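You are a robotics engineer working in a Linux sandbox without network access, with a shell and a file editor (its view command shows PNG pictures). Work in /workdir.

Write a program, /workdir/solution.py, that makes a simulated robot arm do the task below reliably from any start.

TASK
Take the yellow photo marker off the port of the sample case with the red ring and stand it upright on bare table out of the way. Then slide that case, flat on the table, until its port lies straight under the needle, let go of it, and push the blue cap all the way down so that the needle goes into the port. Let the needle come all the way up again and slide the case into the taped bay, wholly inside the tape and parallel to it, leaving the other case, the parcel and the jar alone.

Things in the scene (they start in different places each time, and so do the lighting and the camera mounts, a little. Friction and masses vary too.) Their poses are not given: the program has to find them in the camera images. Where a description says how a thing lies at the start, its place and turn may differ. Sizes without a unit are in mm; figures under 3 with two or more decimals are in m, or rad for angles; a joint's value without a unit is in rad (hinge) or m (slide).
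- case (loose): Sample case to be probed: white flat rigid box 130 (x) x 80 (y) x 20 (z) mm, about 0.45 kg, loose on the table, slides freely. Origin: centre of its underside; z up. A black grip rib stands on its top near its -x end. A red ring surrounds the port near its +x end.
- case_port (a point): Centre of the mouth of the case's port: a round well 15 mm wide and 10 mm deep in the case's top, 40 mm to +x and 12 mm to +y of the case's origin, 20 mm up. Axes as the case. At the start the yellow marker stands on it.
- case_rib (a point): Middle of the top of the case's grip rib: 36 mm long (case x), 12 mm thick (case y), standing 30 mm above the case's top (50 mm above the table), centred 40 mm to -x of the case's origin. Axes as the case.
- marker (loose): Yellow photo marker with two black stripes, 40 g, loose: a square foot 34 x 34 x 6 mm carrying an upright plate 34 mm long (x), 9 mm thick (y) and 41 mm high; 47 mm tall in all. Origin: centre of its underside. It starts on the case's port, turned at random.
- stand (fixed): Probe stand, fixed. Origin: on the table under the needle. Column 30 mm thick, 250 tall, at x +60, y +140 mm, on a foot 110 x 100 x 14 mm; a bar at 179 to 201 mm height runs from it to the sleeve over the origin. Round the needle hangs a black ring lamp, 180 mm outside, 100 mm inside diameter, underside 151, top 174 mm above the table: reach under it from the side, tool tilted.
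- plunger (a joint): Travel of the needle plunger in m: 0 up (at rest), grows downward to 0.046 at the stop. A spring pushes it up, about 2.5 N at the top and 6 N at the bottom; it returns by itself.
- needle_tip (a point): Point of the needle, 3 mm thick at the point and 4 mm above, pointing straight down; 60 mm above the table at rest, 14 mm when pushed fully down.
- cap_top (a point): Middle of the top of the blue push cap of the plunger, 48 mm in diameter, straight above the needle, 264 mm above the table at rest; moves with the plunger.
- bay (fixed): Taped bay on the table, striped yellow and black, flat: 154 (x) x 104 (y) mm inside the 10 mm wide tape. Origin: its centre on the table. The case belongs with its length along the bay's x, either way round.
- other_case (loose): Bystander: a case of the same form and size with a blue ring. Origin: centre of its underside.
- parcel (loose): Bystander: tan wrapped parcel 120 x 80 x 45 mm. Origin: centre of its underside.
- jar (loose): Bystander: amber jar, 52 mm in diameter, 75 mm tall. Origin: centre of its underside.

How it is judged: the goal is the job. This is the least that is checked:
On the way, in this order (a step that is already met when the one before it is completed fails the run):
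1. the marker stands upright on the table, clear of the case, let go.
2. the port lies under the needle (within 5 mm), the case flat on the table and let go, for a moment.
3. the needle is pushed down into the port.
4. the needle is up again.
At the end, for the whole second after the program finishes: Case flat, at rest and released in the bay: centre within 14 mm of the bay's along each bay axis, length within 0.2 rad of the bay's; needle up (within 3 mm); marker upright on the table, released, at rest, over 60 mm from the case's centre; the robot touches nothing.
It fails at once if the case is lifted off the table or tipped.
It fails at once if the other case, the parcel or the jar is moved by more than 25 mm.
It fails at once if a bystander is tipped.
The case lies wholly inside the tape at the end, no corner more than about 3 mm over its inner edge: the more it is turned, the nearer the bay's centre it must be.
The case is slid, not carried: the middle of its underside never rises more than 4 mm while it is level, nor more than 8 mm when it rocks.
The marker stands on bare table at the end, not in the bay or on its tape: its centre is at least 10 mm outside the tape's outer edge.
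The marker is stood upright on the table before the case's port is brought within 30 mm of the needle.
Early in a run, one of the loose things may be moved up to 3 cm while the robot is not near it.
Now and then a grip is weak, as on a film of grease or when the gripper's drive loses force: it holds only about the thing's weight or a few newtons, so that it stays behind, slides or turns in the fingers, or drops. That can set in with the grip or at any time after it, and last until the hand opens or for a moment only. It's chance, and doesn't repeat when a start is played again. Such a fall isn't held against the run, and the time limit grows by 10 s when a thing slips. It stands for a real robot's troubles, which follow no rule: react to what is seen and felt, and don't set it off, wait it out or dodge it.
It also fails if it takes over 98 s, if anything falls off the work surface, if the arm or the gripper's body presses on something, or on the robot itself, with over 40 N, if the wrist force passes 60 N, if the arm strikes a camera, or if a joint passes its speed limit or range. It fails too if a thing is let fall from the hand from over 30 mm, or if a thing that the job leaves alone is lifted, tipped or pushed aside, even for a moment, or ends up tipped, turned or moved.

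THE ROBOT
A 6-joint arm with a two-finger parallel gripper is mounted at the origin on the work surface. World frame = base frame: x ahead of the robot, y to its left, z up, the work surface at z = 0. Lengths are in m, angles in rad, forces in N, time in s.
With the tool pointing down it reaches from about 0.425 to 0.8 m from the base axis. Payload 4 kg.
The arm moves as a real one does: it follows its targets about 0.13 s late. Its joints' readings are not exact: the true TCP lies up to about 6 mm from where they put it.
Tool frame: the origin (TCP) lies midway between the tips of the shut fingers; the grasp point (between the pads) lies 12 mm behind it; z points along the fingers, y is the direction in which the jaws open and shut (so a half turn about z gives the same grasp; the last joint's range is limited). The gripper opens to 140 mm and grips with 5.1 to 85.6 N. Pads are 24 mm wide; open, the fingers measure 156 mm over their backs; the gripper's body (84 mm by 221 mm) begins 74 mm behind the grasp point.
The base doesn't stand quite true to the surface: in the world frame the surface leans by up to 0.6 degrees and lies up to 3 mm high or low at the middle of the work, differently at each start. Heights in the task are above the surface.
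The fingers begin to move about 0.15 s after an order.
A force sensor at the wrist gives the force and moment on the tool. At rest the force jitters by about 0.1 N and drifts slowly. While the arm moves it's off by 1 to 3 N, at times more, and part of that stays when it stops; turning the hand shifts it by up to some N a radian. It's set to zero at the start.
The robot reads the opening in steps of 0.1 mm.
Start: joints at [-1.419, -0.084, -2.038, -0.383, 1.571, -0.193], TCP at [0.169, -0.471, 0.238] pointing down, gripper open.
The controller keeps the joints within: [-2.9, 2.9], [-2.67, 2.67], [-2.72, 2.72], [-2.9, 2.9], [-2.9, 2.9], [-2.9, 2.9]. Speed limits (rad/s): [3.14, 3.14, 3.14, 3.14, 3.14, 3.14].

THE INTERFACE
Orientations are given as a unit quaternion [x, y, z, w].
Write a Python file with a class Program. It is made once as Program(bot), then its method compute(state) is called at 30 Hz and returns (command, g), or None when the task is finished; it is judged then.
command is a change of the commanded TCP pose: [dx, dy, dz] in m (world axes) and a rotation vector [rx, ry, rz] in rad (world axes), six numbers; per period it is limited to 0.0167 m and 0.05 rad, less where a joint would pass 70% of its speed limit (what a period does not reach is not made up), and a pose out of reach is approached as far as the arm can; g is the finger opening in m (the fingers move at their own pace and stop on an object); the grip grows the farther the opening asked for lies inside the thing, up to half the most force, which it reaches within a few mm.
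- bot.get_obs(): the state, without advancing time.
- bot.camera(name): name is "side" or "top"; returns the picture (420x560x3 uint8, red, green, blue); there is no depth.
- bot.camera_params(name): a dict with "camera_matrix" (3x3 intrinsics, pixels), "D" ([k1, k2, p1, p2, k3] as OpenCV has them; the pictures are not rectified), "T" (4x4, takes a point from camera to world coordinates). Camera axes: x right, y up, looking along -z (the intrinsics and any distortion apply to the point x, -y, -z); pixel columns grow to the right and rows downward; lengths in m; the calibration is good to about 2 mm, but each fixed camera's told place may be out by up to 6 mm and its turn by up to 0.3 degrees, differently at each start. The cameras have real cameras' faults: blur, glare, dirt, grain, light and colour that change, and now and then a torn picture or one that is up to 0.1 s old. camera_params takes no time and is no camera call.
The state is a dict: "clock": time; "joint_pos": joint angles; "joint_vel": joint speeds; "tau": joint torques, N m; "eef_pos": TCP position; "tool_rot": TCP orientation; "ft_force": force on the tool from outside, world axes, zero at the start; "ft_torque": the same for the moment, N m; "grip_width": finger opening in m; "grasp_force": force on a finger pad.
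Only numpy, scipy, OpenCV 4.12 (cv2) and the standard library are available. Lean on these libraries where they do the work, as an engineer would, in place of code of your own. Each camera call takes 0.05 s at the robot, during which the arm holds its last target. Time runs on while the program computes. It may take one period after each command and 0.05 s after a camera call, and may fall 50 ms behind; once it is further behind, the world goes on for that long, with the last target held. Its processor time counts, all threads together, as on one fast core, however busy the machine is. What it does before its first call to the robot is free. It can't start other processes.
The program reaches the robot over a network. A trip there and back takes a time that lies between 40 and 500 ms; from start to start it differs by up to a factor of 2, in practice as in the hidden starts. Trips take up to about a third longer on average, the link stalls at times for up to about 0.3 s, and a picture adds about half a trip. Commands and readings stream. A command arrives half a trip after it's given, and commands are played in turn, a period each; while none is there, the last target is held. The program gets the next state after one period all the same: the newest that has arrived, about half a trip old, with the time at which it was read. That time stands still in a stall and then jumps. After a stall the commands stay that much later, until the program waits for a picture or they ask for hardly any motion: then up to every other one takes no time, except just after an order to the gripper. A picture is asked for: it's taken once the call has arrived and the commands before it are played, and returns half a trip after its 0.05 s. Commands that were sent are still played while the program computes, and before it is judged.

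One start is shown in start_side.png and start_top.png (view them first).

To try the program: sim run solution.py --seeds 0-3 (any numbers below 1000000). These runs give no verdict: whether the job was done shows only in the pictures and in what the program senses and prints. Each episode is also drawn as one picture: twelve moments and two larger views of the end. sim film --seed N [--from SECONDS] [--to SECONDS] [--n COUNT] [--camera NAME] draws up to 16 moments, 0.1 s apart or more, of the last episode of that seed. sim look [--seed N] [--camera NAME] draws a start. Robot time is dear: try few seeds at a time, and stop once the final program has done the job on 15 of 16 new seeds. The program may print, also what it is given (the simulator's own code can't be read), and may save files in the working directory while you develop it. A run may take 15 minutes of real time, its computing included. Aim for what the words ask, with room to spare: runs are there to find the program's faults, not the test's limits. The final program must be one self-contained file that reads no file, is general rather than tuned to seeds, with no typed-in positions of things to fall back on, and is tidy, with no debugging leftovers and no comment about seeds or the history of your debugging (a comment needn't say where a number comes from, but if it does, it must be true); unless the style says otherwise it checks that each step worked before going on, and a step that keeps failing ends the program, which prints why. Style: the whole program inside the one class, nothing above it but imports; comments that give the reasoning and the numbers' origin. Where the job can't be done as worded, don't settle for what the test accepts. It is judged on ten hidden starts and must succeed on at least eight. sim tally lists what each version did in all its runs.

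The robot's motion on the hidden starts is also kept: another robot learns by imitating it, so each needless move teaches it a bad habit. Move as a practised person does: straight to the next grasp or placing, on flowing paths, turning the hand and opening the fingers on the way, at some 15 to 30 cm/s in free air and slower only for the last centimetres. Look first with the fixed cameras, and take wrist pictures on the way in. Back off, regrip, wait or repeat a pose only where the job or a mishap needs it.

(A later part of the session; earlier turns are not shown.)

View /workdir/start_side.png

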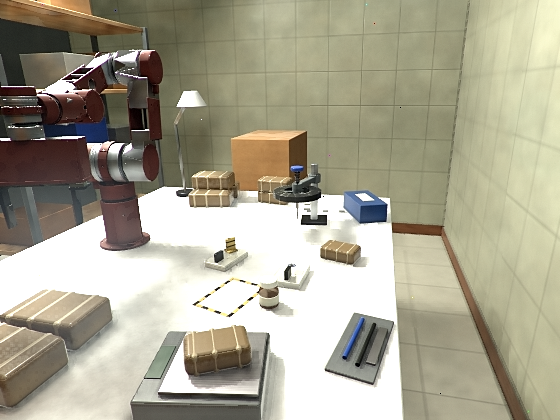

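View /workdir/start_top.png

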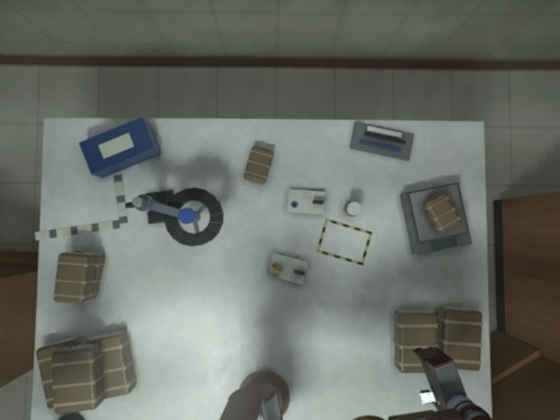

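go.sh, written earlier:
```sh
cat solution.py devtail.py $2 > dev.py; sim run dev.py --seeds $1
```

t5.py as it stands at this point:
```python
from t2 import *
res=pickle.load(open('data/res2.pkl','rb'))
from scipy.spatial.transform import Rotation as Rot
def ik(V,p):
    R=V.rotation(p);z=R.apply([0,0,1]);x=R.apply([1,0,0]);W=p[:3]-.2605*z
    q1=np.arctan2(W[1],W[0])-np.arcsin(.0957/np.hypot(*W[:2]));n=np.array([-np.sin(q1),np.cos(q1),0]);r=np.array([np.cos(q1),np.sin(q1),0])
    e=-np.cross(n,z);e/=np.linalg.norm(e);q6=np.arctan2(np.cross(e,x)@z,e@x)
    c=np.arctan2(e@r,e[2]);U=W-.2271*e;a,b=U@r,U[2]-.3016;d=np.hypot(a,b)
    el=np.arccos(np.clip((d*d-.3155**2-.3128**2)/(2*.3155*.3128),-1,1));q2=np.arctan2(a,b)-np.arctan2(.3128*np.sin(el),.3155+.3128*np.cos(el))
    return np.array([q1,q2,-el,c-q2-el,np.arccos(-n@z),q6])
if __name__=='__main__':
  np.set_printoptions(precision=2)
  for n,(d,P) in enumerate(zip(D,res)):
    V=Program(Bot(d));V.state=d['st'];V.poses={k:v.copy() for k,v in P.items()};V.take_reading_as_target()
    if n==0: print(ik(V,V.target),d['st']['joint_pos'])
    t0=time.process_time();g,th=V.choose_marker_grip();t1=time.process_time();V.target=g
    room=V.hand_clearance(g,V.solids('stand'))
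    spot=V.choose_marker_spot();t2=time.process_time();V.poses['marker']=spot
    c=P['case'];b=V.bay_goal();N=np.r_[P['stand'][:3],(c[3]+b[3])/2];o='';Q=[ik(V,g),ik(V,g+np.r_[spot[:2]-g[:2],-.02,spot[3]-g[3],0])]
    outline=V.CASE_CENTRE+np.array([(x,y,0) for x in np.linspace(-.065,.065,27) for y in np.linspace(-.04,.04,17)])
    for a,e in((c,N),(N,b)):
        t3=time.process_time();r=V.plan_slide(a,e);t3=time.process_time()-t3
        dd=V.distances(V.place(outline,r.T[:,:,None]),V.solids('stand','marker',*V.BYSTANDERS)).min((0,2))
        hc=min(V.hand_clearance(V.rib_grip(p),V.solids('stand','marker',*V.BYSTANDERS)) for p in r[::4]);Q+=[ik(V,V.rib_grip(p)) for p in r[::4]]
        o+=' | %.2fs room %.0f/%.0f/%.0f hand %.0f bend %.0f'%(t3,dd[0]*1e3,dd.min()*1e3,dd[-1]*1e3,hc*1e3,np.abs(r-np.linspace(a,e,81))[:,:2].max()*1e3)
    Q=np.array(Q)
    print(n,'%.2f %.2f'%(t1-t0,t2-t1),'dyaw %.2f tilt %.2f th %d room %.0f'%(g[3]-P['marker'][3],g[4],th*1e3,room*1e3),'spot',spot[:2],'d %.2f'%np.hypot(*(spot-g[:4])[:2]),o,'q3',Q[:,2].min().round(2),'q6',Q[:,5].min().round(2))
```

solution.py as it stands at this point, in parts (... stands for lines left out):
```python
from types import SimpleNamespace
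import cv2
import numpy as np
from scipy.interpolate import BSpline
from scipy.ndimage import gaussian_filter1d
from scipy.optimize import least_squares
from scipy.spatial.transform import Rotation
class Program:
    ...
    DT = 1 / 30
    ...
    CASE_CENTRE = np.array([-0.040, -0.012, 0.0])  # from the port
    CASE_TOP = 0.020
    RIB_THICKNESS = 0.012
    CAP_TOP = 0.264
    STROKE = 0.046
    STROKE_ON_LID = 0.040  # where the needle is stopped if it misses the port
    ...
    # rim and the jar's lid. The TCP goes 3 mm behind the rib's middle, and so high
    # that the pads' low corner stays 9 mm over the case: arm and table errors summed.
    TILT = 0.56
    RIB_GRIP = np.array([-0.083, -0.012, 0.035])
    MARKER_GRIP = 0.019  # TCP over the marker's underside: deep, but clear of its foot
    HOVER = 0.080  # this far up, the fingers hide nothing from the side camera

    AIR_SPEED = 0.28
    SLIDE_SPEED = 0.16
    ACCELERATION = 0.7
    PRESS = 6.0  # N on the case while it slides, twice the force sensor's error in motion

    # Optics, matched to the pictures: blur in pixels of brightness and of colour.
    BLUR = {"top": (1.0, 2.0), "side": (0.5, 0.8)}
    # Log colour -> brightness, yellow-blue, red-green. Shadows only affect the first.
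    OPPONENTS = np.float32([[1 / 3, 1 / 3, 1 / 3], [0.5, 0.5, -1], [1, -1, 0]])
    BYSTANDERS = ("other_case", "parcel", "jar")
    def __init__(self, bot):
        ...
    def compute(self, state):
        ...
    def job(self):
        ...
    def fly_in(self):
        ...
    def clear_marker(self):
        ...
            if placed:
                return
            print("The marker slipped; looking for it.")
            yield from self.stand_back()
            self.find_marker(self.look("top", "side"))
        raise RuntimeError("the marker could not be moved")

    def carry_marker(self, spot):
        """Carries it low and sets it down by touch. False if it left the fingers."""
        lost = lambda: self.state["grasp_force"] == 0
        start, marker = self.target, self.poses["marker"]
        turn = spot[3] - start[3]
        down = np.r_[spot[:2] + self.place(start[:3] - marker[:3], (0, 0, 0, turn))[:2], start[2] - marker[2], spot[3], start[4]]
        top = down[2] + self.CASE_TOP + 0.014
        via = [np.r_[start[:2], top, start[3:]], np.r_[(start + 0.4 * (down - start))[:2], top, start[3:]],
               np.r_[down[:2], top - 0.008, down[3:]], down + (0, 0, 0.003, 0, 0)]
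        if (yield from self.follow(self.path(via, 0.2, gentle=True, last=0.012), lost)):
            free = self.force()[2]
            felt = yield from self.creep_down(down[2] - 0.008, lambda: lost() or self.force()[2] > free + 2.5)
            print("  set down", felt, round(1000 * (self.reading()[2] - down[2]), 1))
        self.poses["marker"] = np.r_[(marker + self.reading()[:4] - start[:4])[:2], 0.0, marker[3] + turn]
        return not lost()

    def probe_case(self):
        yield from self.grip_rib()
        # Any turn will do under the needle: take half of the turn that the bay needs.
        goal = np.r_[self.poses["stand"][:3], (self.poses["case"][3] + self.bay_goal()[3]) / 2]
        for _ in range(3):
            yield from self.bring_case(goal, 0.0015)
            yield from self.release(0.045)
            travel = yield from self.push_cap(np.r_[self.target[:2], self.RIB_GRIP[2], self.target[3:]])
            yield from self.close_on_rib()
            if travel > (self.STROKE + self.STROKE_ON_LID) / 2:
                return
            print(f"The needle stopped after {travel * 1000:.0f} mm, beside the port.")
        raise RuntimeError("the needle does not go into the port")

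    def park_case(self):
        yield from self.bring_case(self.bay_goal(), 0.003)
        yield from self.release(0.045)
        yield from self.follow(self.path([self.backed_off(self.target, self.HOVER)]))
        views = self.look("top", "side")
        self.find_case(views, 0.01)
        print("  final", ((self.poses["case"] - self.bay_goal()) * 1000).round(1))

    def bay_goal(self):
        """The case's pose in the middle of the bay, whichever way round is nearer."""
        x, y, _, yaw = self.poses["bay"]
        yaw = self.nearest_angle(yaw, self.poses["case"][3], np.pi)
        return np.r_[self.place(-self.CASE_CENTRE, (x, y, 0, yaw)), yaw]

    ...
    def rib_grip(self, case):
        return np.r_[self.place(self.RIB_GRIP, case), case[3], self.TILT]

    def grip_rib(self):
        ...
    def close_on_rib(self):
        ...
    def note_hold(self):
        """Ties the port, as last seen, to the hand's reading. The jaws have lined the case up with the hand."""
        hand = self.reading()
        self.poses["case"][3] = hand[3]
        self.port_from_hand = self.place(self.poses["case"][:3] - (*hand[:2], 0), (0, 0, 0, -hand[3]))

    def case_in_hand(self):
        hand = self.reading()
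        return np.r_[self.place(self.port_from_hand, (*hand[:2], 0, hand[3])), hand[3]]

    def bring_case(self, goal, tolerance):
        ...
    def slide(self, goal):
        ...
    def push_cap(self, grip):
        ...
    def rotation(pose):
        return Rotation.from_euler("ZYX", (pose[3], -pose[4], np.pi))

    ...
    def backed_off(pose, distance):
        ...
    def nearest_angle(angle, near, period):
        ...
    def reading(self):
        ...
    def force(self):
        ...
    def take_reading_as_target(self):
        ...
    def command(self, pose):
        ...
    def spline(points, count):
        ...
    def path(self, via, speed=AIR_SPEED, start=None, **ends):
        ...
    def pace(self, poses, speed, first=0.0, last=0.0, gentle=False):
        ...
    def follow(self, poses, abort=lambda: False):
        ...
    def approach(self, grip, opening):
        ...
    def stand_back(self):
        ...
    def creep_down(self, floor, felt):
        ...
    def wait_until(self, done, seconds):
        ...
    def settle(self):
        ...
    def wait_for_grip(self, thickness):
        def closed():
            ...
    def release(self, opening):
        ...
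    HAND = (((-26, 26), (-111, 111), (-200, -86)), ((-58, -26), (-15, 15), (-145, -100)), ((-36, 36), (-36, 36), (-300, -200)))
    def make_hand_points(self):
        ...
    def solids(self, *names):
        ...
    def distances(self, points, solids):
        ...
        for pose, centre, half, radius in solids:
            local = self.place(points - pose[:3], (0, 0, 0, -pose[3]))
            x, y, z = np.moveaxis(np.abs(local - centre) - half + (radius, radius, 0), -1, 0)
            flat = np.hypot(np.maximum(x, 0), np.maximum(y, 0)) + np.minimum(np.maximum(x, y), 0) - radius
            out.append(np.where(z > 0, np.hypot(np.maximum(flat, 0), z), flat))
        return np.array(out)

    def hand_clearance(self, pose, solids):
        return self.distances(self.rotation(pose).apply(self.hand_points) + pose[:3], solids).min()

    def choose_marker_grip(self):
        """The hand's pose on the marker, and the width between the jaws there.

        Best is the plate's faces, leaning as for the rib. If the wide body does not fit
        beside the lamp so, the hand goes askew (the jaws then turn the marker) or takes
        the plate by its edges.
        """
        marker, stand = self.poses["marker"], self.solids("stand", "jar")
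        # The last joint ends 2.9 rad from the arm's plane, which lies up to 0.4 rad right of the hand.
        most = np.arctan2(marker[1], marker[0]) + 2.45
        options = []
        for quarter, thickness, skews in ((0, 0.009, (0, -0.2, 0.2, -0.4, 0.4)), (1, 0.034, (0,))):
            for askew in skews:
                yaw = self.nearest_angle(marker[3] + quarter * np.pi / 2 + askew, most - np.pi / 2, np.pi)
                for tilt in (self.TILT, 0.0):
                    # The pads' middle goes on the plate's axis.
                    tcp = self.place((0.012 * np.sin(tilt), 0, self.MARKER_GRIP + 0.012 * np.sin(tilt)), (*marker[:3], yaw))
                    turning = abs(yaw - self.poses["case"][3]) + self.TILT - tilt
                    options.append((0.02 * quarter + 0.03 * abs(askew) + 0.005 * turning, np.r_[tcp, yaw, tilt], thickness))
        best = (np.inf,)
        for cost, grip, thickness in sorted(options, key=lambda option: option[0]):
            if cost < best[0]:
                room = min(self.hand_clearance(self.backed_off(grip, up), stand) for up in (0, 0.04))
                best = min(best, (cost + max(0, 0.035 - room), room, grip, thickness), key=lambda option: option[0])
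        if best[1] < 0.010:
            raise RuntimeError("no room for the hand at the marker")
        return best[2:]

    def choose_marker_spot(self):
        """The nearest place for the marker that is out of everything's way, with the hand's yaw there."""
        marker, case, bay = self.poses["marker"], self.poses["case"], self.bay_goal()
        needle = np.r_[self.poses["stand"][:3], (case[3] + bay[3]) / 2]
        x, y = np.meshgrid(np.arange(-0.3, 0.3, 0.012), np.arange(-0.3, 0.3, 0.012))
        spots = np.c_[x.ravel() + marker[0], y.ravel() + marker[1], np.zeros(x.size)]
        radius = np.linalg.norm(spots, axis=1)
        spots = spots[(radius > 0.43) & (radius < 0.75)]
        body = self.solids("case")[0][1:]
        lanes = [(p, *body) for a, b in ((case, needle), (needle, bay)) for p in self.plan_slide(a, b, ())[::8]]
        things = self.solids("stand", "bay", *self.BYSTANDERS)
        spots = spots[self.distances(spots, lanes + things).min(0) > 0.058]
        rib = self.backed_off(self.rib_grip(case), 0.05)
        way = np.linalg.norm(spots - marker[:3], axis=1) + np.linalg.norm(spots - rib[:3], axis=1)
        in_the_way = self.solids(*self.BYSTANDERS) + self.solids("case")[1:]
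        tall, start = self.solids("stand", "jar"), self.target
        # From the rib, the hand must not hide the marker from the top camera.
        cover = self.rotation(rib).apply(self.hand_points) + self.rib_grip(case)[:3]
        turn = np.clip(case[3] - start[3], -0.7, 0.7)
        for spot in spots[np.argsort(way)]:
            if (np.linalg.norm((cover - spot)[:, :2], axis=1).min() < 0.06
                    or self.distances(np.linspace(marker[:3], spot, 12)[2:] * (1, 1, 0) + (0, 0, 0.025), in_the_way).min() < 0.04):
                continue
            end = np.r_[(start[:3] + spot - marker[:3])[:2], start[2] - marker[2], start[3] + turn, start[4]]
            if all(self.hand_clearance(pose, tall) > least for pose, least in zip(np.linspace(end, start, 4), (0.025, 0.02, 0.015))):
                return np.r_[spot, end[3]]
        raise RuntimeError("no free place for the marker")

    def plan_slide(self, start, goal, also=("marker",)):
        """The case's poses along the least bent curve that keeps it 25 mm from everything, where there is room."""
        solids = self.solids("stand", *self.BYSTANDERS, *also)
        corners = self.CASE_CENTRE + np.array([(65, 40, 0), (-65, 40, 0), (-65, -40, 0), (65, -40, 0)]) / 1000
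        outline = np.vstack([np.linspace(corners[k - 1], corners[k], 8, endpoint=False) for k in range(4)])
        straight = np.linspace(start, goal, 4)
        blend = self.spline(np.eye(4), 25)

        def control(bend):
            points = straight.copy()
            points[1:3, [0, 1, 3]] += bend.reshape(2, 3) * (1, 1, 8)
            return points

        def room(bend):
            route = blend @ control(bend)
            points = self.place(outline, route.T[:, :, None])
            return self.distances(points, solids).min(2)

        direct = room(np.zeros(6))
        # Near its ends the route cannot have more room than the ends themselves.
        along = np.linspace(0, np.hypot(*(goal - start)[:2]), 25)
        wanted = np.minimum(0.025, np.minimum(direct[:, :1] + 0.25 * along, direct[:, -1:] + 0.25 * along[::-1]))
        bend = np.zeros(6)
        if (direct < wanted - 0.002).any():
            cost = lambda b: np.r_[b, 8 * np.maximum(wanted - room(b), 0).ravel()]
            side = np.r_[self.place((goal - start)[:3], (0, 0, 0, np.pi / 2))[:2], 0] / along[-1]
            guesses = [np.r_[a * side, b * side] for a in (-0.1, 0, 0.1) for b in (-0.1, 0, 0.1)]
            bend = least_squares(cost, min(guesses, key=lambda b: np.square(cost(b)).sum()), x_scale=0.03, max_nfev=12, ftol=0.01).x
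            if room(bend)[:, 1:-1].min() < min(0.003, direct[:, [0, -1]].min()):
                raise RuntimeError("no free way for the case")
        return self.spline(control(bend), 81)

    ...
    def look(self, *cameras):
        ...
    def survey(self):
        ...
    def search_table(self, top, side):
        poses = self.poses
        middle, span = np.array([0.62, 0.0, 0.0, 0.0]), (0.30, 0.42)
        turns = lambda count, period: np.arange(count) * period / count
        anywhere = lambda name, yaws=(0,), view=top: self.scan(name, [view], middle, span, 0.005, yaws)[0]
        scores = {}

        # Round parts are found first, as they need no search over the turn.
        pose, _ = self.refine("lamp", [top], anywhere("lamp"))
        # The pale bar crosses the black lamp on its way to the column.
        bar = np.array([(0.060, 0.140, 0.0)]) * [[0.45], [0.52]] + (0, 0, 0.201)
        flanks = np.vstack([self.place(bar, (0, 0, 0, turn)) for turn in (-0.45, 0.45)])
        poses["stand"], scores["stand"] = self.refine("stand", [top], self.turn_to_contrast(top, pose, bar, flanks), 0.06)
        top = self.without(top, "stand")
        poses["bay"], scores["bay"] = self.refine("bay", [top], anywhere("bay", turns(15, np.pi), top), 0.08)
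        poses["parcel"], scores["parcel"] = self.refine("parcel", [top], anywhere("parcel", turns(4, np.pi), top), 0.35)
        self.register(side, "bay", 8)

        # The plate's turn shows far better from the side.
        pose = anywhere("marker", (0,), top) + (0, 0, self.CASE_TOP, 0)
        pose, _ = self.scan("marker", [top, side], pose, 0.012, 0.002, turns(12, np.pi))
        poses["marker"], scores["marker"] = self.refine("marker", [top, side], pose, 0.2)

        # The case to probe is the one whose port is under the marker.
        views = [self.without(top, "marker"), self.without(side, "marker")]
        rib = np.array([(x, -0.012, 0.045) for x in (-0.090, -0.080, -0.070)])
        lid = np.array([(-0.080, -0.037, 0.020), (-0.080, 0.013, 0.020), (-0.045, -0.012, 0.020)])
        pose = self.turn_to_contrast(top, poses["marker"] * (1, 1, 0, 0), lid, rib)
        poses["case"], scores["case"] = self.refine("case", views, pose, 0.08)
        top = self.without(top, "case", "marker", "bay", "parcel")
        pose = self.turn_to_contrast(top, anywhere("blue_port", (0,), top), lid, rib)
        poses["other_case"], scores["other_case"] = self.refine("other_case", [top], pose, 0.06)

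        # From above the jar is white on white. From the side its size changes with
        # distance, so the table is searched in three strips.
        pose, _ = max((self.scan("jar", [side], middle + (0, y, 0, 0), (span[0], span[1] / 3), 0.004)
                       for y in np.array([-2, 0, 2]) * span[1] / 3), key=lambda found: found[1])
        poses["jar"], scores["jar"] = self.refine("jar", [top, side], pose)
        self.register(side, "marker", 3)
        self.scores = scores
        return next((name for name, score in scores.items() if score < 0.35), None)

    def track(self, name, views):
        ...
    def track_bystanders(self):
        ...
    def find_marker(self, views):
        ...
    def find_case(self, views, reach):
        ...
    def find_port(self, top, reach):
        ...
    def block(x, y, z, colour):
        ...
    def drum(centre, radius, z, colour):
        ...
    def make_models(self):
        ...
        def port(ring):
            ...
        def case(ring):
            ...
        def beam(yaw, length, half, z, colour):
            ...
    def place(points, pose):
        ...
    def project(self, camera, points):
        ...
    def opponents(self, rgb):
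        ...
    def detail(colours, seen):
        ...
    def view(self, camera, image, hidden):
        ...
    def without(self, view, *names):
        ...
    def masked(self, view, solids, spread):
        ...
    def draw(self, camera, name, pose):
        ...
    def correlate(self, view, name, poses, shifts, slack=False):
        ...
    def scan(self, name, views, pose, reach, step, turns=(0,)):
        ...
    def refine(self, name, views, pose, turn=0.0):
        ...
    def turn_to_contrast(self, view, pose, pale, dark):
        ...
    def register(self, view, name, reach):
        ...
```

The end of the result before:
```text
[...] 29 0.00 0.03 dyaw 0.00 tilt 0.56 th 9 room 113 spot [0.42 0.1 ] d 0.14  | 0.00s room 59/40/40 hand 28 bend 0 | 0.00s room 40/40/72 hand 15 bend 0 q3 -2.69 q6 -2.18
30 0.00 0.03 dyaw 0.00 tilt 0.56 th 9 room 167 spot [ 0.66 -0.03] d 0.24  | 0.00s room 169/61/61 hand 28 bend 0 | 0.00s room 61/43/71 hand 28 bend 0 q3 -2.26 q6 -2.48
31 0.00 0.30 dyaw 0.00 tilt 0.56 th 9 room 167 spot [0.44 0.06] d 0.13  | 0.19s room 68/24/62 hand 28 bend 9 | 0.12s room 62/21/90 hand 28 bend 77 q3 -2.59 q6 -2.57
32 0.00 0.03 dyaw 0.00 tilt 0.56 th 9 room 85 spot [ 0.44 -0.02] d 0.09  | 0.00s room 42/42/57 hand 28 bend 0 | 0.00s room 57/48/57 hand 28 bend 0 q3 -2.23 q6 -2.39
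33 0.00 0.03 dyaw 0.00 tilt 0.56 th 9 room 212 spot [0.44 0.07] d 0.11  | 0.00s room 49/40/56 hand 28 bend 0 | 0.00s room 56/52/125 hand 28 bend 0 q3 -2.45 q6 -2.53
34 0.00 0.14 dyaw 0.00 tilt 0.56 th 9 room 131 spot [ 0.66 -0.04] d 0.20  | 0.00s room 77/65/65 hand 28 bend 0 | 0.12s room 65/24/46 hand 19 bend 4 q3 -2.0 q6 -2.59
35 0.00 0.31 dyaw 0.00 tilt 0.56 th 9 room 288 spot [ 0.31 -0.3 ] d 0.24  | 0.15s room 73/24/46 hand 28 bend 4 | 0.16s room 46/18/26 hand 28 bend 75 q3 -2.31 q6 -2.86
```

```bash
cd /workdir; python3 - <<'E'
s=open('solution.py').read()
def sub(a,b,new):
    global s
    i=s.index(a);j=s.index(b,i);s=s[:i]+new+s[j:]
s=s.replace('''    def hand_clearance(self''','''    def strain(self, poses):
        """By how many rad hand poses overstrain the elbow or the last joint; 0 if they are comfortable.

        The link lengths are fitted to the arm's own joint and TCP readings. The elbow is
        kept to the fold it has at the stated least reach, the last joint 0.15 rad off its end.
        """
        poses = np.atleast_2d(poses)
        x, _, z = np.moveaxis(self.rotation(poses).as_matrix(), -1, 0)
        wrist = poses[:, :3] - 0.2605 * z
        base = np.arctan2(wrist[:, 1], wrist[:, 0]) - np.arcsin(np.minimum(0.0957 / np.hypot(*wrist.T[:2]), 1))
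        across = np.c_[-np.sin(base), np.cos(base), 0 * base]
        link = np.cross(z, across)
        link /= np.linalg.norm(link, axis=1)[:, None]
        span = np.linalg.norm(wrist - 0.2271 * link - 0.0957 * across - (0, 0, 0.3016), axis=1)
        elbow = np.arccos(np.clip((span ** 2 - 0.3155 ** 2 - 0.3128 ** 2) / (2 * 0.3155 * 0.3128), -1, 1))
        last = np.arctan2((np.cross(link, x) * z).sum(1), (link * x).sum(1))
        last = self.nearest_angle(last, base - poses[:, 3], 2 * np.pi)
        return np.maximum(0, np.maximum(np.abs(elbow - 1.55) - 1.0, np.abs(last) - 2.75))

    def hand_clearance(self''')
s=s.replace('''Rotation.from_euler("ZYX", (pose[3], -pose[4], np.pi))''','''Rotation.from_euler("ZYX", pose[..., [3, 4, 4]] * (1, -1, 0) + (0, 0, np.pi))''')
sub('        # The last joint ends','        best = (np.inf,)','''        options = []
        for quarter in range(-2, 2):
            thickness, skews = (0.034, (0,)) if quarter % 2 else (0.009, (0, -0.2, 0.2, -0.4, 0.4))
            for askew in skews:
                yaw = self.nearest_angle(marker[3], self.poses["case"][3], np.pi) + quarter * np.pi / 2 + askew
                for tilt in (self.TILT, self.TILT / 2, 0.0):
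                    # The pads' middle goes on the plate's axis.
                    tcp = self.place((0.012 * np.sin(tilt), 0, self.MARKER_GRIP + 0.012 * np.sin(tilt)), (*marker[:3], yaw))
                    grip = np.r_[tcp, yaw, tilt]
                    turning = abs(yaw - self.poses["case"][3]) + self.TILT - tilt
                    options.append((0.02 * (quarter % 2) + 0.03 * abs(askew) + 0.006 * turning + self.strain(grip)[0], grip, thickness))
''')
s=s.replace('''        radius = np.linalg.norm(spots, axis=1)
        spots = spots[(radius > 0.43) & (radius < 0.75)]
''','''        start = self.target
        turn = np.clip(case[3] - start[3], -0.7, 0.7)
        spots = spots[self.strain(np.c_[spots + start[:3] - marker[:3], np.tile((start[3] + turn, start[4]), (len(spots), 1))]) == 0]
''')
s=s.replace('''        tall, start = self.solids("stand", "jar"), self.target
''','''        tall = self.solids("stand", "jar")
''').replace('''        turn = np.clip(case[3] - start[3], -0.7, 0.7)
        for spot''','''        for spot''')
s=s.replace('''            cost = lambda b: np.r_[b, 8 * np.maximum(wanted - room(b), 0).ravel()]
''','''            cost = lambda b: np.r_[b, 8 * np.maximum(wanted - room(b), 0).ravel(), self.strain(self.rib_grip(blend @ control(b)))]
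''')
s=s.replace('''        return np.r_[self.place(self.RIB_GRIP, case), case[3], self.TILT]''','''        """The hand's pose on the rib, for one pose of the case or a row of them."""
        return np.concatenate([self.place(self.RIB_GRIP, case.T), case[..., [3, 3]] * (1, 0) + (0, self.TILT)], -1)''')
open('solution.py','w').write(s)
E
python3 t5.py | cut -c1-170
```

```text
[-1.42 -0.08 -2.05 -0.38  1.57 -0.19] [-1.42 -0.08 -2.05 -0.38  1.57 -0.19]
0 0.02 0.17 dyaw 0.00 tilt 0.56 th 9 room 137 spot [ 0.42 -0.07] d 0.11  | 0.00s room 51/51/55 hand 28 bend 0 | 0.20s room 55/24/58 hand 27 bend 29 q3 -2.41 q6 -2.31
1 0.02 0.03 dyaw 0.00 tilt 0.56 th 9 room 183 spot [ 0.42 -0.07] d 0.11  | 0.00s room 54/54/62 hand 28 bend 0 | 0.00s room 62/48/72 hand 27 bend 0 q3 -2.3 q6 -2.39
2 0.02 0.03 dyaw 0.00 tilt 0.56 th 9 room 61 spot [0.46 0.02] d 0.11  | 0.00s room 57/40/65 hand 28 bend 0 | 0.00s room 65/56/77 hand 28 bend 0 q3 -2.54 q6 -2.1
3 0.02 0.04 dyaw 0.00 tilt 0.56 th 9 room 208 spot [ 0.43 -0.06] d 0.11  | 0.00s room 59/38/63 hand 28 bend 0 | 0.00s room 63/42/75 hand 19 bend 0 q3 -2.5 q6 -2.58
4 0.03 0.05 dyaw 0.00 tilt 0.56 th 9 room 147 spot [ 0.47 -0.04] d 0.10  | 0.00s room 45/44/64 hand 28 bend 0 | 0.01s room 64/43/92 hand 28 bend 0 q3 -2.37 q6 -2.33
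5 0.03 0.22 dyaw 0.00 tilt 0.56 th 9 room 150 spot [ 0.43 -0.05] d 0.10  | 0.00s room 51/51/63 hand 28 bend 0 | 0.19s room 63/23/34 hand 28 bend 33 q3 -2.35 q6 -2.45
6 0.03 0.05 dyaw 0.00 tilt 0.56 th 9 room 232 spot [ 0.41 -0.07] d 0.11  | 0.00s room 51/51/59 hand 28 bend 0 | 0.01s room 59/57/78 hand 21 bend 0 q3 -2.35 q6 -2.44
7 0.03 0.05 dyaw 0.00 tilt 0.28 th 9 room 176 spot [0.44 0.11] d 0.17  | 0.01s room 78/38/65 hand 28 bend 0 | 0.01s room 65/42/89 hand 28 bend 0 q3 -2.55 q6 -2.23
8 0.03 0.05 dyaw 0.00 tilt 0.56 th 9 room 259 spot [ 0.4  -0.09] d 0.11  | 0.00s room 57/46/57 hand 28 bend 0 | 0.01s room 57/57/96 hand 28 bend 0 q3 -2.53 q6 -2.39
9 0.03 0.05 dyaw 0.00 tilt 0.56 th 9 room 166 spot [ 0.46 -0.07] d 0.11  | 0.00s room 46/46/64 hand 28 bend 0 | 0.01s room 64/64/88 hand 28 bend 0 q3 -2.28 q6 -2.23
10 0.03 0.57 dyaw 0.00 tilt 0.56 th 9 room 224 spot [ 0.38 -0.13] d 0.11  | 0.25s room 45/25/56 hand 28 bend 6 | 0.33s room 56/23/50 hand 22 bend 26 q3 -2.36 q6 -2.56
11 0.03 0.28 dyaw 0.00 tilt 0.56 th 9 room 113 spot [0.47 0.08] d 0.11  | 0.00s room 44/42/49 hand 28 bend 0 | 0.30s room 49/24/72 hand 19 bend 10 q3 -2.56 q6 -2.51
12 0.03 0.05 dyaw 0.00 tilt 0.56 th 9 room 185 spot [ 0.46 -0.08] d 0.11  | 0.00s room 42/42/63 hand 28 bend 0 | 0.01s room 63/38/108 hand 28 bend 0 q3 -2.24 q6 -2.41
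13 0.03 0.05 dyaw 0.00 tilt 0.56 th 9 room 145 spot [0.47 0.1 ] d 0.14  | 0.00s room 61/42/55 hand 28 bend 0 | 0.01s room 55/55/83 hand 28 bend 0 q3 -2.53 q6 -2.23
14 0.03 0.09 dyaw 0.00 tilt 0.56 th 9 room 308 spot [ 0.62 -0.29] d 0.26  | 0.00s room 36/36/65 hand 28 bend 0 | 0.01s room 65/65/106 hand 28 bend 0 q3 -2.45 q6 -2.09
15 0.03 0.06 dyaw 0.00 tilt 0.56 th 9 room 176 spot [ 0.25 -0.23] d 0.29  | 0.00s room 79/54/54 hand 28 bend 0 | 0.00s room 54/31/61 hand 28 bend 0 q3 -2.5 q6 -2.58
16 0.03 0.05 dyaw 0.00 tilt 0.56 th 9 room 88 spot [ 0.34 -0.06] d 0.11  | 0.00s room 52/52/65 hand 28 bend 0 | 0.00s room 65/29/53 hand 28 bend 0 q3 -2.5 q6 -2.49
17 0.02 0.02 dyaw 0.00 tilt 0.56 th 9 room 154 spot [ 0.37 -0.08] d 0.09  | 0.00s room 45/45/52 hand 28 bend 0 | 0.00s room 52/28/74 hand 28 bend 0 q3 -2.25 q6 -2.74
18 0.02 0.03 dyaw 0.00 tilt 0.56 th 9 room 127 spot [ 0.48 -0.08] d 0.10  | 0.00s room 34/34/55 hand 28 bend 0 | 0.00s room 55/33/51 hand 19 bend 0 q3 -2.15 q6 -2.39
19 0.02 0.03 dyaw 0.00 tilt 0.56 th 9 room 210 spot [ 0.43 -0.04] d 0.10  | 0.00s room 50/44/59 hand 28 bend 0 | 0.00s room 59/31/84 hand 28 bend 0 q3 -2.33 q6 -2.44
20 0.02 0.02 dyaw 0.00 tilt 0.56 th 9 room 141 spot [ 0.42 -0.11] d 0.10  | 0.00s room 45/45/53 hand 28 bend 0 | 0.00s room 53/53/101 hand 28 bend 0 q3 -2.1 q6 -2.67
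21 0.03 0.04 dyaw 0.00 tilt 0.56 th 9 room 95 spot [0.47 0.12] d 0.11  | 0.00s room 55/40/44 hand 28 bend 0 | 0.00s room 44/44/81 hand 14 bend 0 q3 -2.52 q6 -2.14
22 0.02 0.04 dyaw 0.00 tilt 0.56 th 9 room 35 spot [ 0.43 -0.01] d 0.11  | 0.00s room 33/33/61 hand 28 bend 0 | 0.00s room 61/39/99 hand 27 bend 0 q3 -2.36 q6 -2.52
23 0.02 0.04 dyaw 0.00 tilt 0.56 th 9 room 97 spot [0.45 0.15] d 0.20  | 0.00s room 100/50/50 hand 28 bend 0 | 0.00s room 50/50/76 hand 21 bend 0 q3 -2.56 q6 -1.98
24 0.02 0.19 dyaw 0.00 tilt 0.56 th 9 room 84 spot [ 0.79 -0.  ] d 0.28  | 0.00s room 126/63/63 hand 28 bend 0 | 0.00s room 63/60/60 hand 28 bend 0 q3 -2.47 q6 -2.11
25 0.02 0.04 dyaw 0.00 tilt 0.56 th 9 room 177 spot [ 0.41 -0.14] d 0.10  | 0.00s room 44/44/64 hand 28 bend 0 | 0.00s room 64/58/80 hand 28 bend 0 q3 -2.31 q6 -2.68
26 0.03 0.18 dyaw 0.00 tilt 0.56 th 9 room 103 spot [ 0.44 -0.04] d 0.11  | 0.00s room 46/43/43 hand 28 bend 0 | 0.18s room 43/23/37 hand 19 bend 12 q3 -2.4 q6 -2.27
27 0.03 0.30 dyaw 0.00 tilt 0.56 th 9 room 74 spot [0.33 0.32] d 0.33  | 0.00s room 111/65/65 hand 28 bend 0 | 0.00s room 65/51/51 hand 28 bend 0 q3 -2.55 q6 -1.98
28 0.02 0.10 dyaw 0.00 tilt 0.56 th 9 room 160 spot [ 0.36 -0.13] d 0.10  | 0.00s room 33/33/55 hand 28 bend 0 | 0.09s room 55/24/38 hand 28 bend 3 q3 -2.3 q6 -2.72
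29 0.02 0.17 dyaw 0.00 tilt 0.56 th 9 room 113 spot [ 0.8  -0.22] d 0.35  | 0.00s room 59/59/61 hand 28 bend 0 | 0.00s room 61/60/68 hand 15 bend 0 q3 -2.4 q6 -2.18
30 0.02 0.03 dyaw 0.00 tilt 0.56 th 9 room 167 spot [ 0.33 -0.1 ] d 0.10  | 0.00s room 53/53/61 hand 28 bend 0 | 0.00s room 61/60/71 hand 28 bend 0 q3 -2.52 q6 -2.52
31 0.02 0.36 dyaw 0.00 tilt 0.56 th 9 room 167 spot [0.46 0.1 ] d 0.16  | 0.22s room 68/24/62 hand 28 bend 10 | 0.14s room 62/21/90 hand 28 bend 77 q3 -2.52 q6 -2.57
32 0.02 0.04 dyaw 0.00 tilt 0.56 th 9 room 85 spot [ 0.44 -0.02] d 0.09  | 0.00s room 42/42/57 hand 28 bend 0 | 0.00s room 57/48/57 hand 28 bend 0 q3 -2.23 q6 -2.39
33 0.03 0.04 dyaw 0.00 tilt 0.56 th 9 room 212 spot [ 0.41 -0.07] d 0.11  | 0.00s room 51/51/56 hand 28 bend 0 | 0.00s room 56/52/125 hand 28 bend 0 q3 -2.45 q6 -2.53
34 0.02 0.16 dyaw 0.00 tilt 0.56 th 9 room 131 spot [ 0.38 -0.06] d 0.09  | 0.00s room 41/41/65 hand 28 bend 0 | 0.10s room 65/24/46 hand 19 bend 4 q3 -2.34 q6 -2.59
35 0.02 0.26 dyaw 0.00 tilt 0.56 th 9 room 288 spot [ 0.37 -0.16] d 0.10  | 0.12s room 44/24/46 hand 28 bend 4 | 0.18s room 46/18/26 hand 28 bend 75 q3 -2.31 q6 -2.63
```

```bash
cd /workdir; python3 - <<'E'
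s=open('solution.py').read()
def sub(a,b,new):
    global s
    i=s.index(a);j=s.index(b,i);s=s[:i]+new+s[j:]
sub('    def choose_marker_spot','    def plan_slide','''    def choose_marker_spot(self):
        """The hand's pose for setting the marker down: the nearest place that is out of everything's way."""
        start, marker, case, bay = self.target, self.poses["marker"], self.poses["case"], self.bay_goal()
        needle = self.needle_goal()
        ticks = np.arange(-0.24, 0.24, 0.012)
        spots = np.stack(np.meshgrid(ticks + marker[0], ticks + marker[1], [0.0]), -1).reshape(-1, 3)
        spots = spots[(np.abs(spots - self.AREA_MIDDLE[:3])[:, :2] < self.AREA_SPAN).all(1)]
        body, rib = self.solids("case")
        lanes = [(pose, *body[1:]) for a, b in ((case, needle), (needle, bay)) for pose in self.plan_slide(a, b, ())[::8]]
        # 58 mm from the marker's middle leaves 34 mm beyond its corners.
        spots = spots[self.distances(spots, lanes + self.solids("stand", "bay", *self.BYSTANDERS)).min(0) > 0.058]

        # Turning the hand on the way can bring the wrist back into reach.
        grip = self.rib_grip(case)
        ends = np.vstack([np.c_[spots + self.place(start[:3] - marker[:3], (0, 0, 0, yaw - start[3])), np.tile((yaw, start[4]), (len(spots), 1))]
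                          for yaw in (start[3], *(grip[3] + np.array([0, 0.35, 0.7])))])
        ends = ends[self.strain(ends) == 0]
        way = sum(np.linalg.norm(ends[:, :2] - pose[:2], axis=1) + 0.05 * np.abs(ends[:, 3] - pose[3]) for pose in (start, grip))
        low, tall = self.solids(*self.BYSTANDERS) + [rib], self.solids("stand", "jar")
        # From the rib, the hand must not hide the marker from the top camera.
        cover = self.rotation(grip).apply(self.hand_points) + grip[:3]
        for end in ends[np.argsort(way)]:
            line = np.linspace(end, start, 10)
            if (np.linalg.norm(cover[:, :2] - end[:2], axis=1).min() > 0.055
                    and self.distances(line[:-1, :3] * (1, 1, 0) + (0, 0, 0.025), low).min() > 0.04
                    and all(self.hand_clearance(pose, tall) > 0.02 for pose in line[:-1:3])):
                return end
        raise RuntimeError("no free place for the marker")

''')
sub('    def carry_marker','        top = down[2]','''    def carry_marker(self, down):
        """Carries it low and sets it down by touch. False if it left the fingers."""
        lost = lambda: self.state["grasp_force"] == 0
        start = self.target
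        offset = self.place(self.poses["marker"][:3] - start[:3], (0, 0, 0, -start[3]))
''')
s=s.replace('''        self.poses["marker"] = np.r_[(marker + self.reading()[:4] - start[:4])[:2], 0.0, marker[3] + turn]
''','''        hand = self.reading()
        self.poses["marker"] = np.r_[self.place(offset, hand)[:2], 0.0, hand[3] + self.nearest_angle(0, self.poses["marker"][3] - start[3], np.pi / 2)]
''')
s=s.replace('''        # Any turn will do under the needle: take half of the turn that the bay needs.
        goal = np.r_[self.poses["stand"][:3], (self.poses["case"][3] + self.bay_goal()[3]) / 2]
''','''        goal = self.needle_goal()
''')
s=s.replace('''    def bay_goal(self):''','''    def needle_goal(self):
        """The case's pose under the needle. Any turn would do, so it takes half of what the bay needs."""
        return np.r_[self.poses["stand"][:3], (self.poses["case"][3] + self.bay_goal()[3]) / 2]

    def bay_goal(self):''')
s=s.replace('''        middle, span = np.array([0.62, 0.0, 0.0, 0.0]), (0.30, 0.42)
''','''        middle, span = self.AREA_MIDDLE, self.AREA_SPAN
''').replace('''    AIR_SPEED = 0.28
''','''    # The part of the table that is searched and used: the arm's reach ahead, and a case's length more.
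    AREA_MIDDLE = np.array([0.62, 0.0, 0.0, 0.0])
    AREA_SPAN = (0.30, 0.42)

    AIR_SPEED = 0.28
''')
open('solution.py','w').write(s)
s=open('t5.py').read()
s=s.replace("V.poses['marker']=spot","V.poses['marker']=np.r_[spot[:2],0,spot[3]]").replace("ik(V,g+np.r_[spot[:2]-g[:2],-.02,spot[3]-g[3],0])","ik(V,spot)").replace("'d %.2f'%np.hypot(*(spot-g[:4])[:2])","'d %.2f turn %.2f'%(np.hypot(*(spot-g)[:2]),spot[3]-g[3])")
open('t5.py','w').write(s)
E
python3 t5.py | cut -c1-85 | paste - -; sh go.sh 0-1
```

```text
[-1.42 -0.08 -2.05 -0.38  1.57 -0.19] [-1.42 -0.08 -2.05 -0.38  1.57 -0.19]	0 0.02 0.26 dyaw 0.00 tilt 0.56 th 9 room 137 spot [ 0.42 -0.06] d 0.11 turn 0.74  | 
1 0.02 0.04 dyaw 0.00 tilt 0.56 th 9 room 183 spot [ 0.42 -0.05] d 0.10 turn -0.09  |	2 0.02 0.04 dyaw 0.00 tilt 0.56 th 9 room 61 spot [0.46 0.03] d 0.11 turn 0.64  | 0.0
3 0.03 0.04 dyaw 0.00 tilt 0.56 th 9 room 208 spot [ 0.43 -0.06] d 0.11 turn -0.02  |	4 0.03 0.04 dyaw 0.00 tilt 0.56 th 9 room 147 spot [ 0.47 -0.03] d 0.10 turn -0.07  |
5 0.02 0.20 dyaw 0.00 tilt 0.56 th 9 room 150 spot [ 0.43 -0.06] d 0.10 turn -0.41  |	6 0.03 0.04 dyaw 0.00 tilt 0.56 th 9 room 232 spot [ 0.41 -0.08] d 0.11 turn 0.00  | 
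7 0.03 0.04 dyaw 0.00 tilt 0.28 th 9 room 176 spot [0.39 0.03] d 0.11 turn 1.12  | 0.	8 0.03 0.04 dyaw 0.00 tilt 0.56 th 9 room 259 spot [ 0.41 -0.1 ] d 0.11 turn 0.28  | 
9 0.02 0.03 dyaw 0.00 tilt 0.56 th 9 room 166 spot [ 0.46 -0.07] d 0.11 turn 0.00  | 	10 0.03 0.51 dyaw 0.00 tilt 0.56 th 9 room 224 spot [ 0.38 -0.14] d 0.11 turn 0.00  |
11 0.02 0.20 dyaw 0.00 tilt 0.56 th 9 room 113 spot [0.43 0.  ] d 0.11 turn 0.19  | 0	12 0.03 0.05 dyaw 0.00 tilt 0.56 th 9 room 185 spot [ 0.46 -0.07] d 0.10 turn 0.00  |
13 0.03 0.04 dyaw 0.00 tilt 0.56 th 9 room 145 spot [ 0.41 -0.02] d 0.10 turn -0.15  	14 0.03 0.04 dyaw 0.00 tilt 0.56 th 9 room 308 spot [ 0.36 -0.07] d 0.11 turn 0.27  |
15 0.03 0.03 dyaw 0.00 tilt 0.56 th 9 room 176 spot [ 0.39 -0.07] d 0.09 turn -0.24  	16 0.03 0.03 dyaw 0.00 tilt 0.56 th 9 room 88 spot [ 0.36 -0.07] d 0.10 turn -0.20  |
17 0.03 0.04 dyaw 0.00 tilt 0.56 th 9 room 154 spot [ 0.38 -0.1 ] d 0.10 turn -0.31  	18 0.02 0.04 dyaw 0.00 tilt 0.56 th 9 room 127 spot [ 0.48 -0.07] d 0.10 turn -0.35  
19 0.02 0.04 dyaw 0.00 tilt 0.56 th 9 room 210 spot [ 0.43 -0.03] d 0.10 turn 0.00  |	20 0.03 0.04 dyaw 0.00 tilt 0.56 th 9 room 141 spot [ 0.43 -0.13] d 0.10 turn 0.00  |
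21 0.03 0.04 dyaw 0.00 tilt 0.56 th 9 room 95 spot [0.43 0.03] d 0.10 turn 0.00  | 0.	22 0.03 0.04 dyaw 0.00 tilt 0.56 th 9 room 35 spot [0.43 0.  ] d 0.11 turn 0.80  | 0.
23 0.02 0.04 dyaw 0.00 tilt 0.56 th 9 room 97 spot [0.45 0.02] d 0.12 turn 0.60  | 0.	24 0.02 0.03 dyaw 0.00 tilt 0.56 th 9 room 84 spot [0.4  0.03] d 0.10 turn 0.86  | 0.
25 0.02 0.03 dyaw 0.00 tilt 0.56 th 9 room 177 spot [ 0.41 -0.14] d 0.10 turn -0.64  	26 0.02 0.18 dyaw 0.00 tilt 0.56 th 9 room 103 spot [ 0.44 -0.04] d 0.11 turn 0.00  |
27 0.02 0.03 dyaw 0.00 tilt 0.56 th 9 room 74 spot [0.39 0.03] d 0.10 turn 1.30  | 0.	28 0.02 0.13 dyaw 0.00 tilt 0.56 th 9 room 160 spot [ 0.36 -0.13] d 0.09 turn -0.43  
29 0.03 0.04 dyaw 0.00 tilt 0.56 th 9 room 113 spot [ 0.39 -0.01] d 0.12 turn 0.41  |	30 0.02 0.03 dyaw 0.00 tilt 0.56 th 9 room 167 spot [ 0.33 -0.09] d 0.10 turn -0.23  
31 0.02 0.37 dyaw 0.00 tilt 0.56 th 9 room 167 spot [ 0.38 -0.06] d 0.09 turn -0.38  	32 0.02 0.04 dyaw 0.00 tilt 0.56 th 9 room 85 spot [ 0.44 -0.01] d 0.09 turn -0.10  |
33 0.02 0.03 dyaw 0.00 tilt 0.56 th 9 room 212 spot [ 0.41 -0.05] d 0.11 turn 0.76  |	34 0.02 0.16 dyaw 0.00 tilt 0.56 th 9 room 131 spot [ 0.38 -0.06] d 0.09 turn -0.27  
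35 0.02 0.36 dyaw 0.00 tilt 0.56 th 9 room 288 spot [ 0.37 -0.15] d 0.09 turn 0.00  |	
seed 0: ran (16.78 s, 0.28 s of it while the program computed)
  peaks (forces smoothed over 0.04 s; joint_speed as a share of its limit): {'wrist_N': 19.85, 'joint_speed': 0.43}
  printed:
    log 45268.pkl
      moved? marker [  2.    0.3   0.  -58.5] 0.69 0.69 4.3
      set down True 0.4
      port [1.4 0.  0.  0. ] 0.96
      marker [ 3.3 -1.5  0.   0. ] 0.8
      moved? other_case [ 39.3 -25.2   0.    4.3] 0.18 0.02 10.7
      port [1.4 0.8 0.  0. ] 0.84
      seen-expected [1.4 0.8 0.  0. ] seen-goal [1.9 1.4 0.  1.1]
      port [0.8 0.2 0.  0. ] 0.83
      seen-expected [0.8 0.2 0.  0. ] seen-goal [2.  2.  0.  1.4]
      port [0.6 0.4 0.  0. ] 0.85
      seen-expected [0.6 0.4 0.  0. ] seen-goal [1.7 2.7 0.  1.9]
      port [ 0.4 -1.4  0.   0. ] 0.85
      seen-expected [ 0.4 -1.4  0.   0. ] seen-goal [1.5 1.3 0.  2. ]
      port [0.8 1.  0.  0. ] 0.88
      seen-expected [0.8 1.  0.  0. ] seen-goal [2.1 2.3 0.  2. ]
      port [ 0.  -0.4  0.   0. ] 0.83
      seen-expected [ 0.  -0.4  0.   0. ] seen-goal [1.2 2.1 0.  2. ]
    Stopped: the case does not get to its place
seed 1: ran (27.57 s, 0.32 s of it while the program computed)
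  peaks (forces smoothed over 0.04 s; joint_speed as a share of its limit): {'wrist_N': 29.96, 'joint_speed': 0.34}
  printed:
    log 44401.pkl
      moved? marker [ 1.5  1.   0.  18.1] 0.73 0.73 4.7
      moved? case [  4.2 -18.    0.   21.3] 0.41 0.43 4.7
      set down True 1.5
      port [-1.  1.  0.  0.] 0.97
      marker [ 2.2 -0.3  0.   0. ] 0.79
      port [-0.4 -0.2  0.   0. ] 0.83
      seen-expected [-0.4 -0.2  0.   0. ] seen-goal [-0.1  0.2  0.   1.6]
      cap 49.9 45.6 46.3 48.3 zerr -3.6
      port [-1.2  0.   0.   0. ] 0.97
      seen-expected [-1.2  0.   0.   0. ] seen-goal [-1.6  0.8  0.  -1.5]
      case [ 0.   0.3  0.  16.6] 0.7
      final [-1.6  1.1  0.  15.3]
    Done.
seed 0 drawn, picture: /workdir/pics/film_40_0.png
seed 1 drawn, picture: /workdir/pics/film_40_1.png
2 run
```

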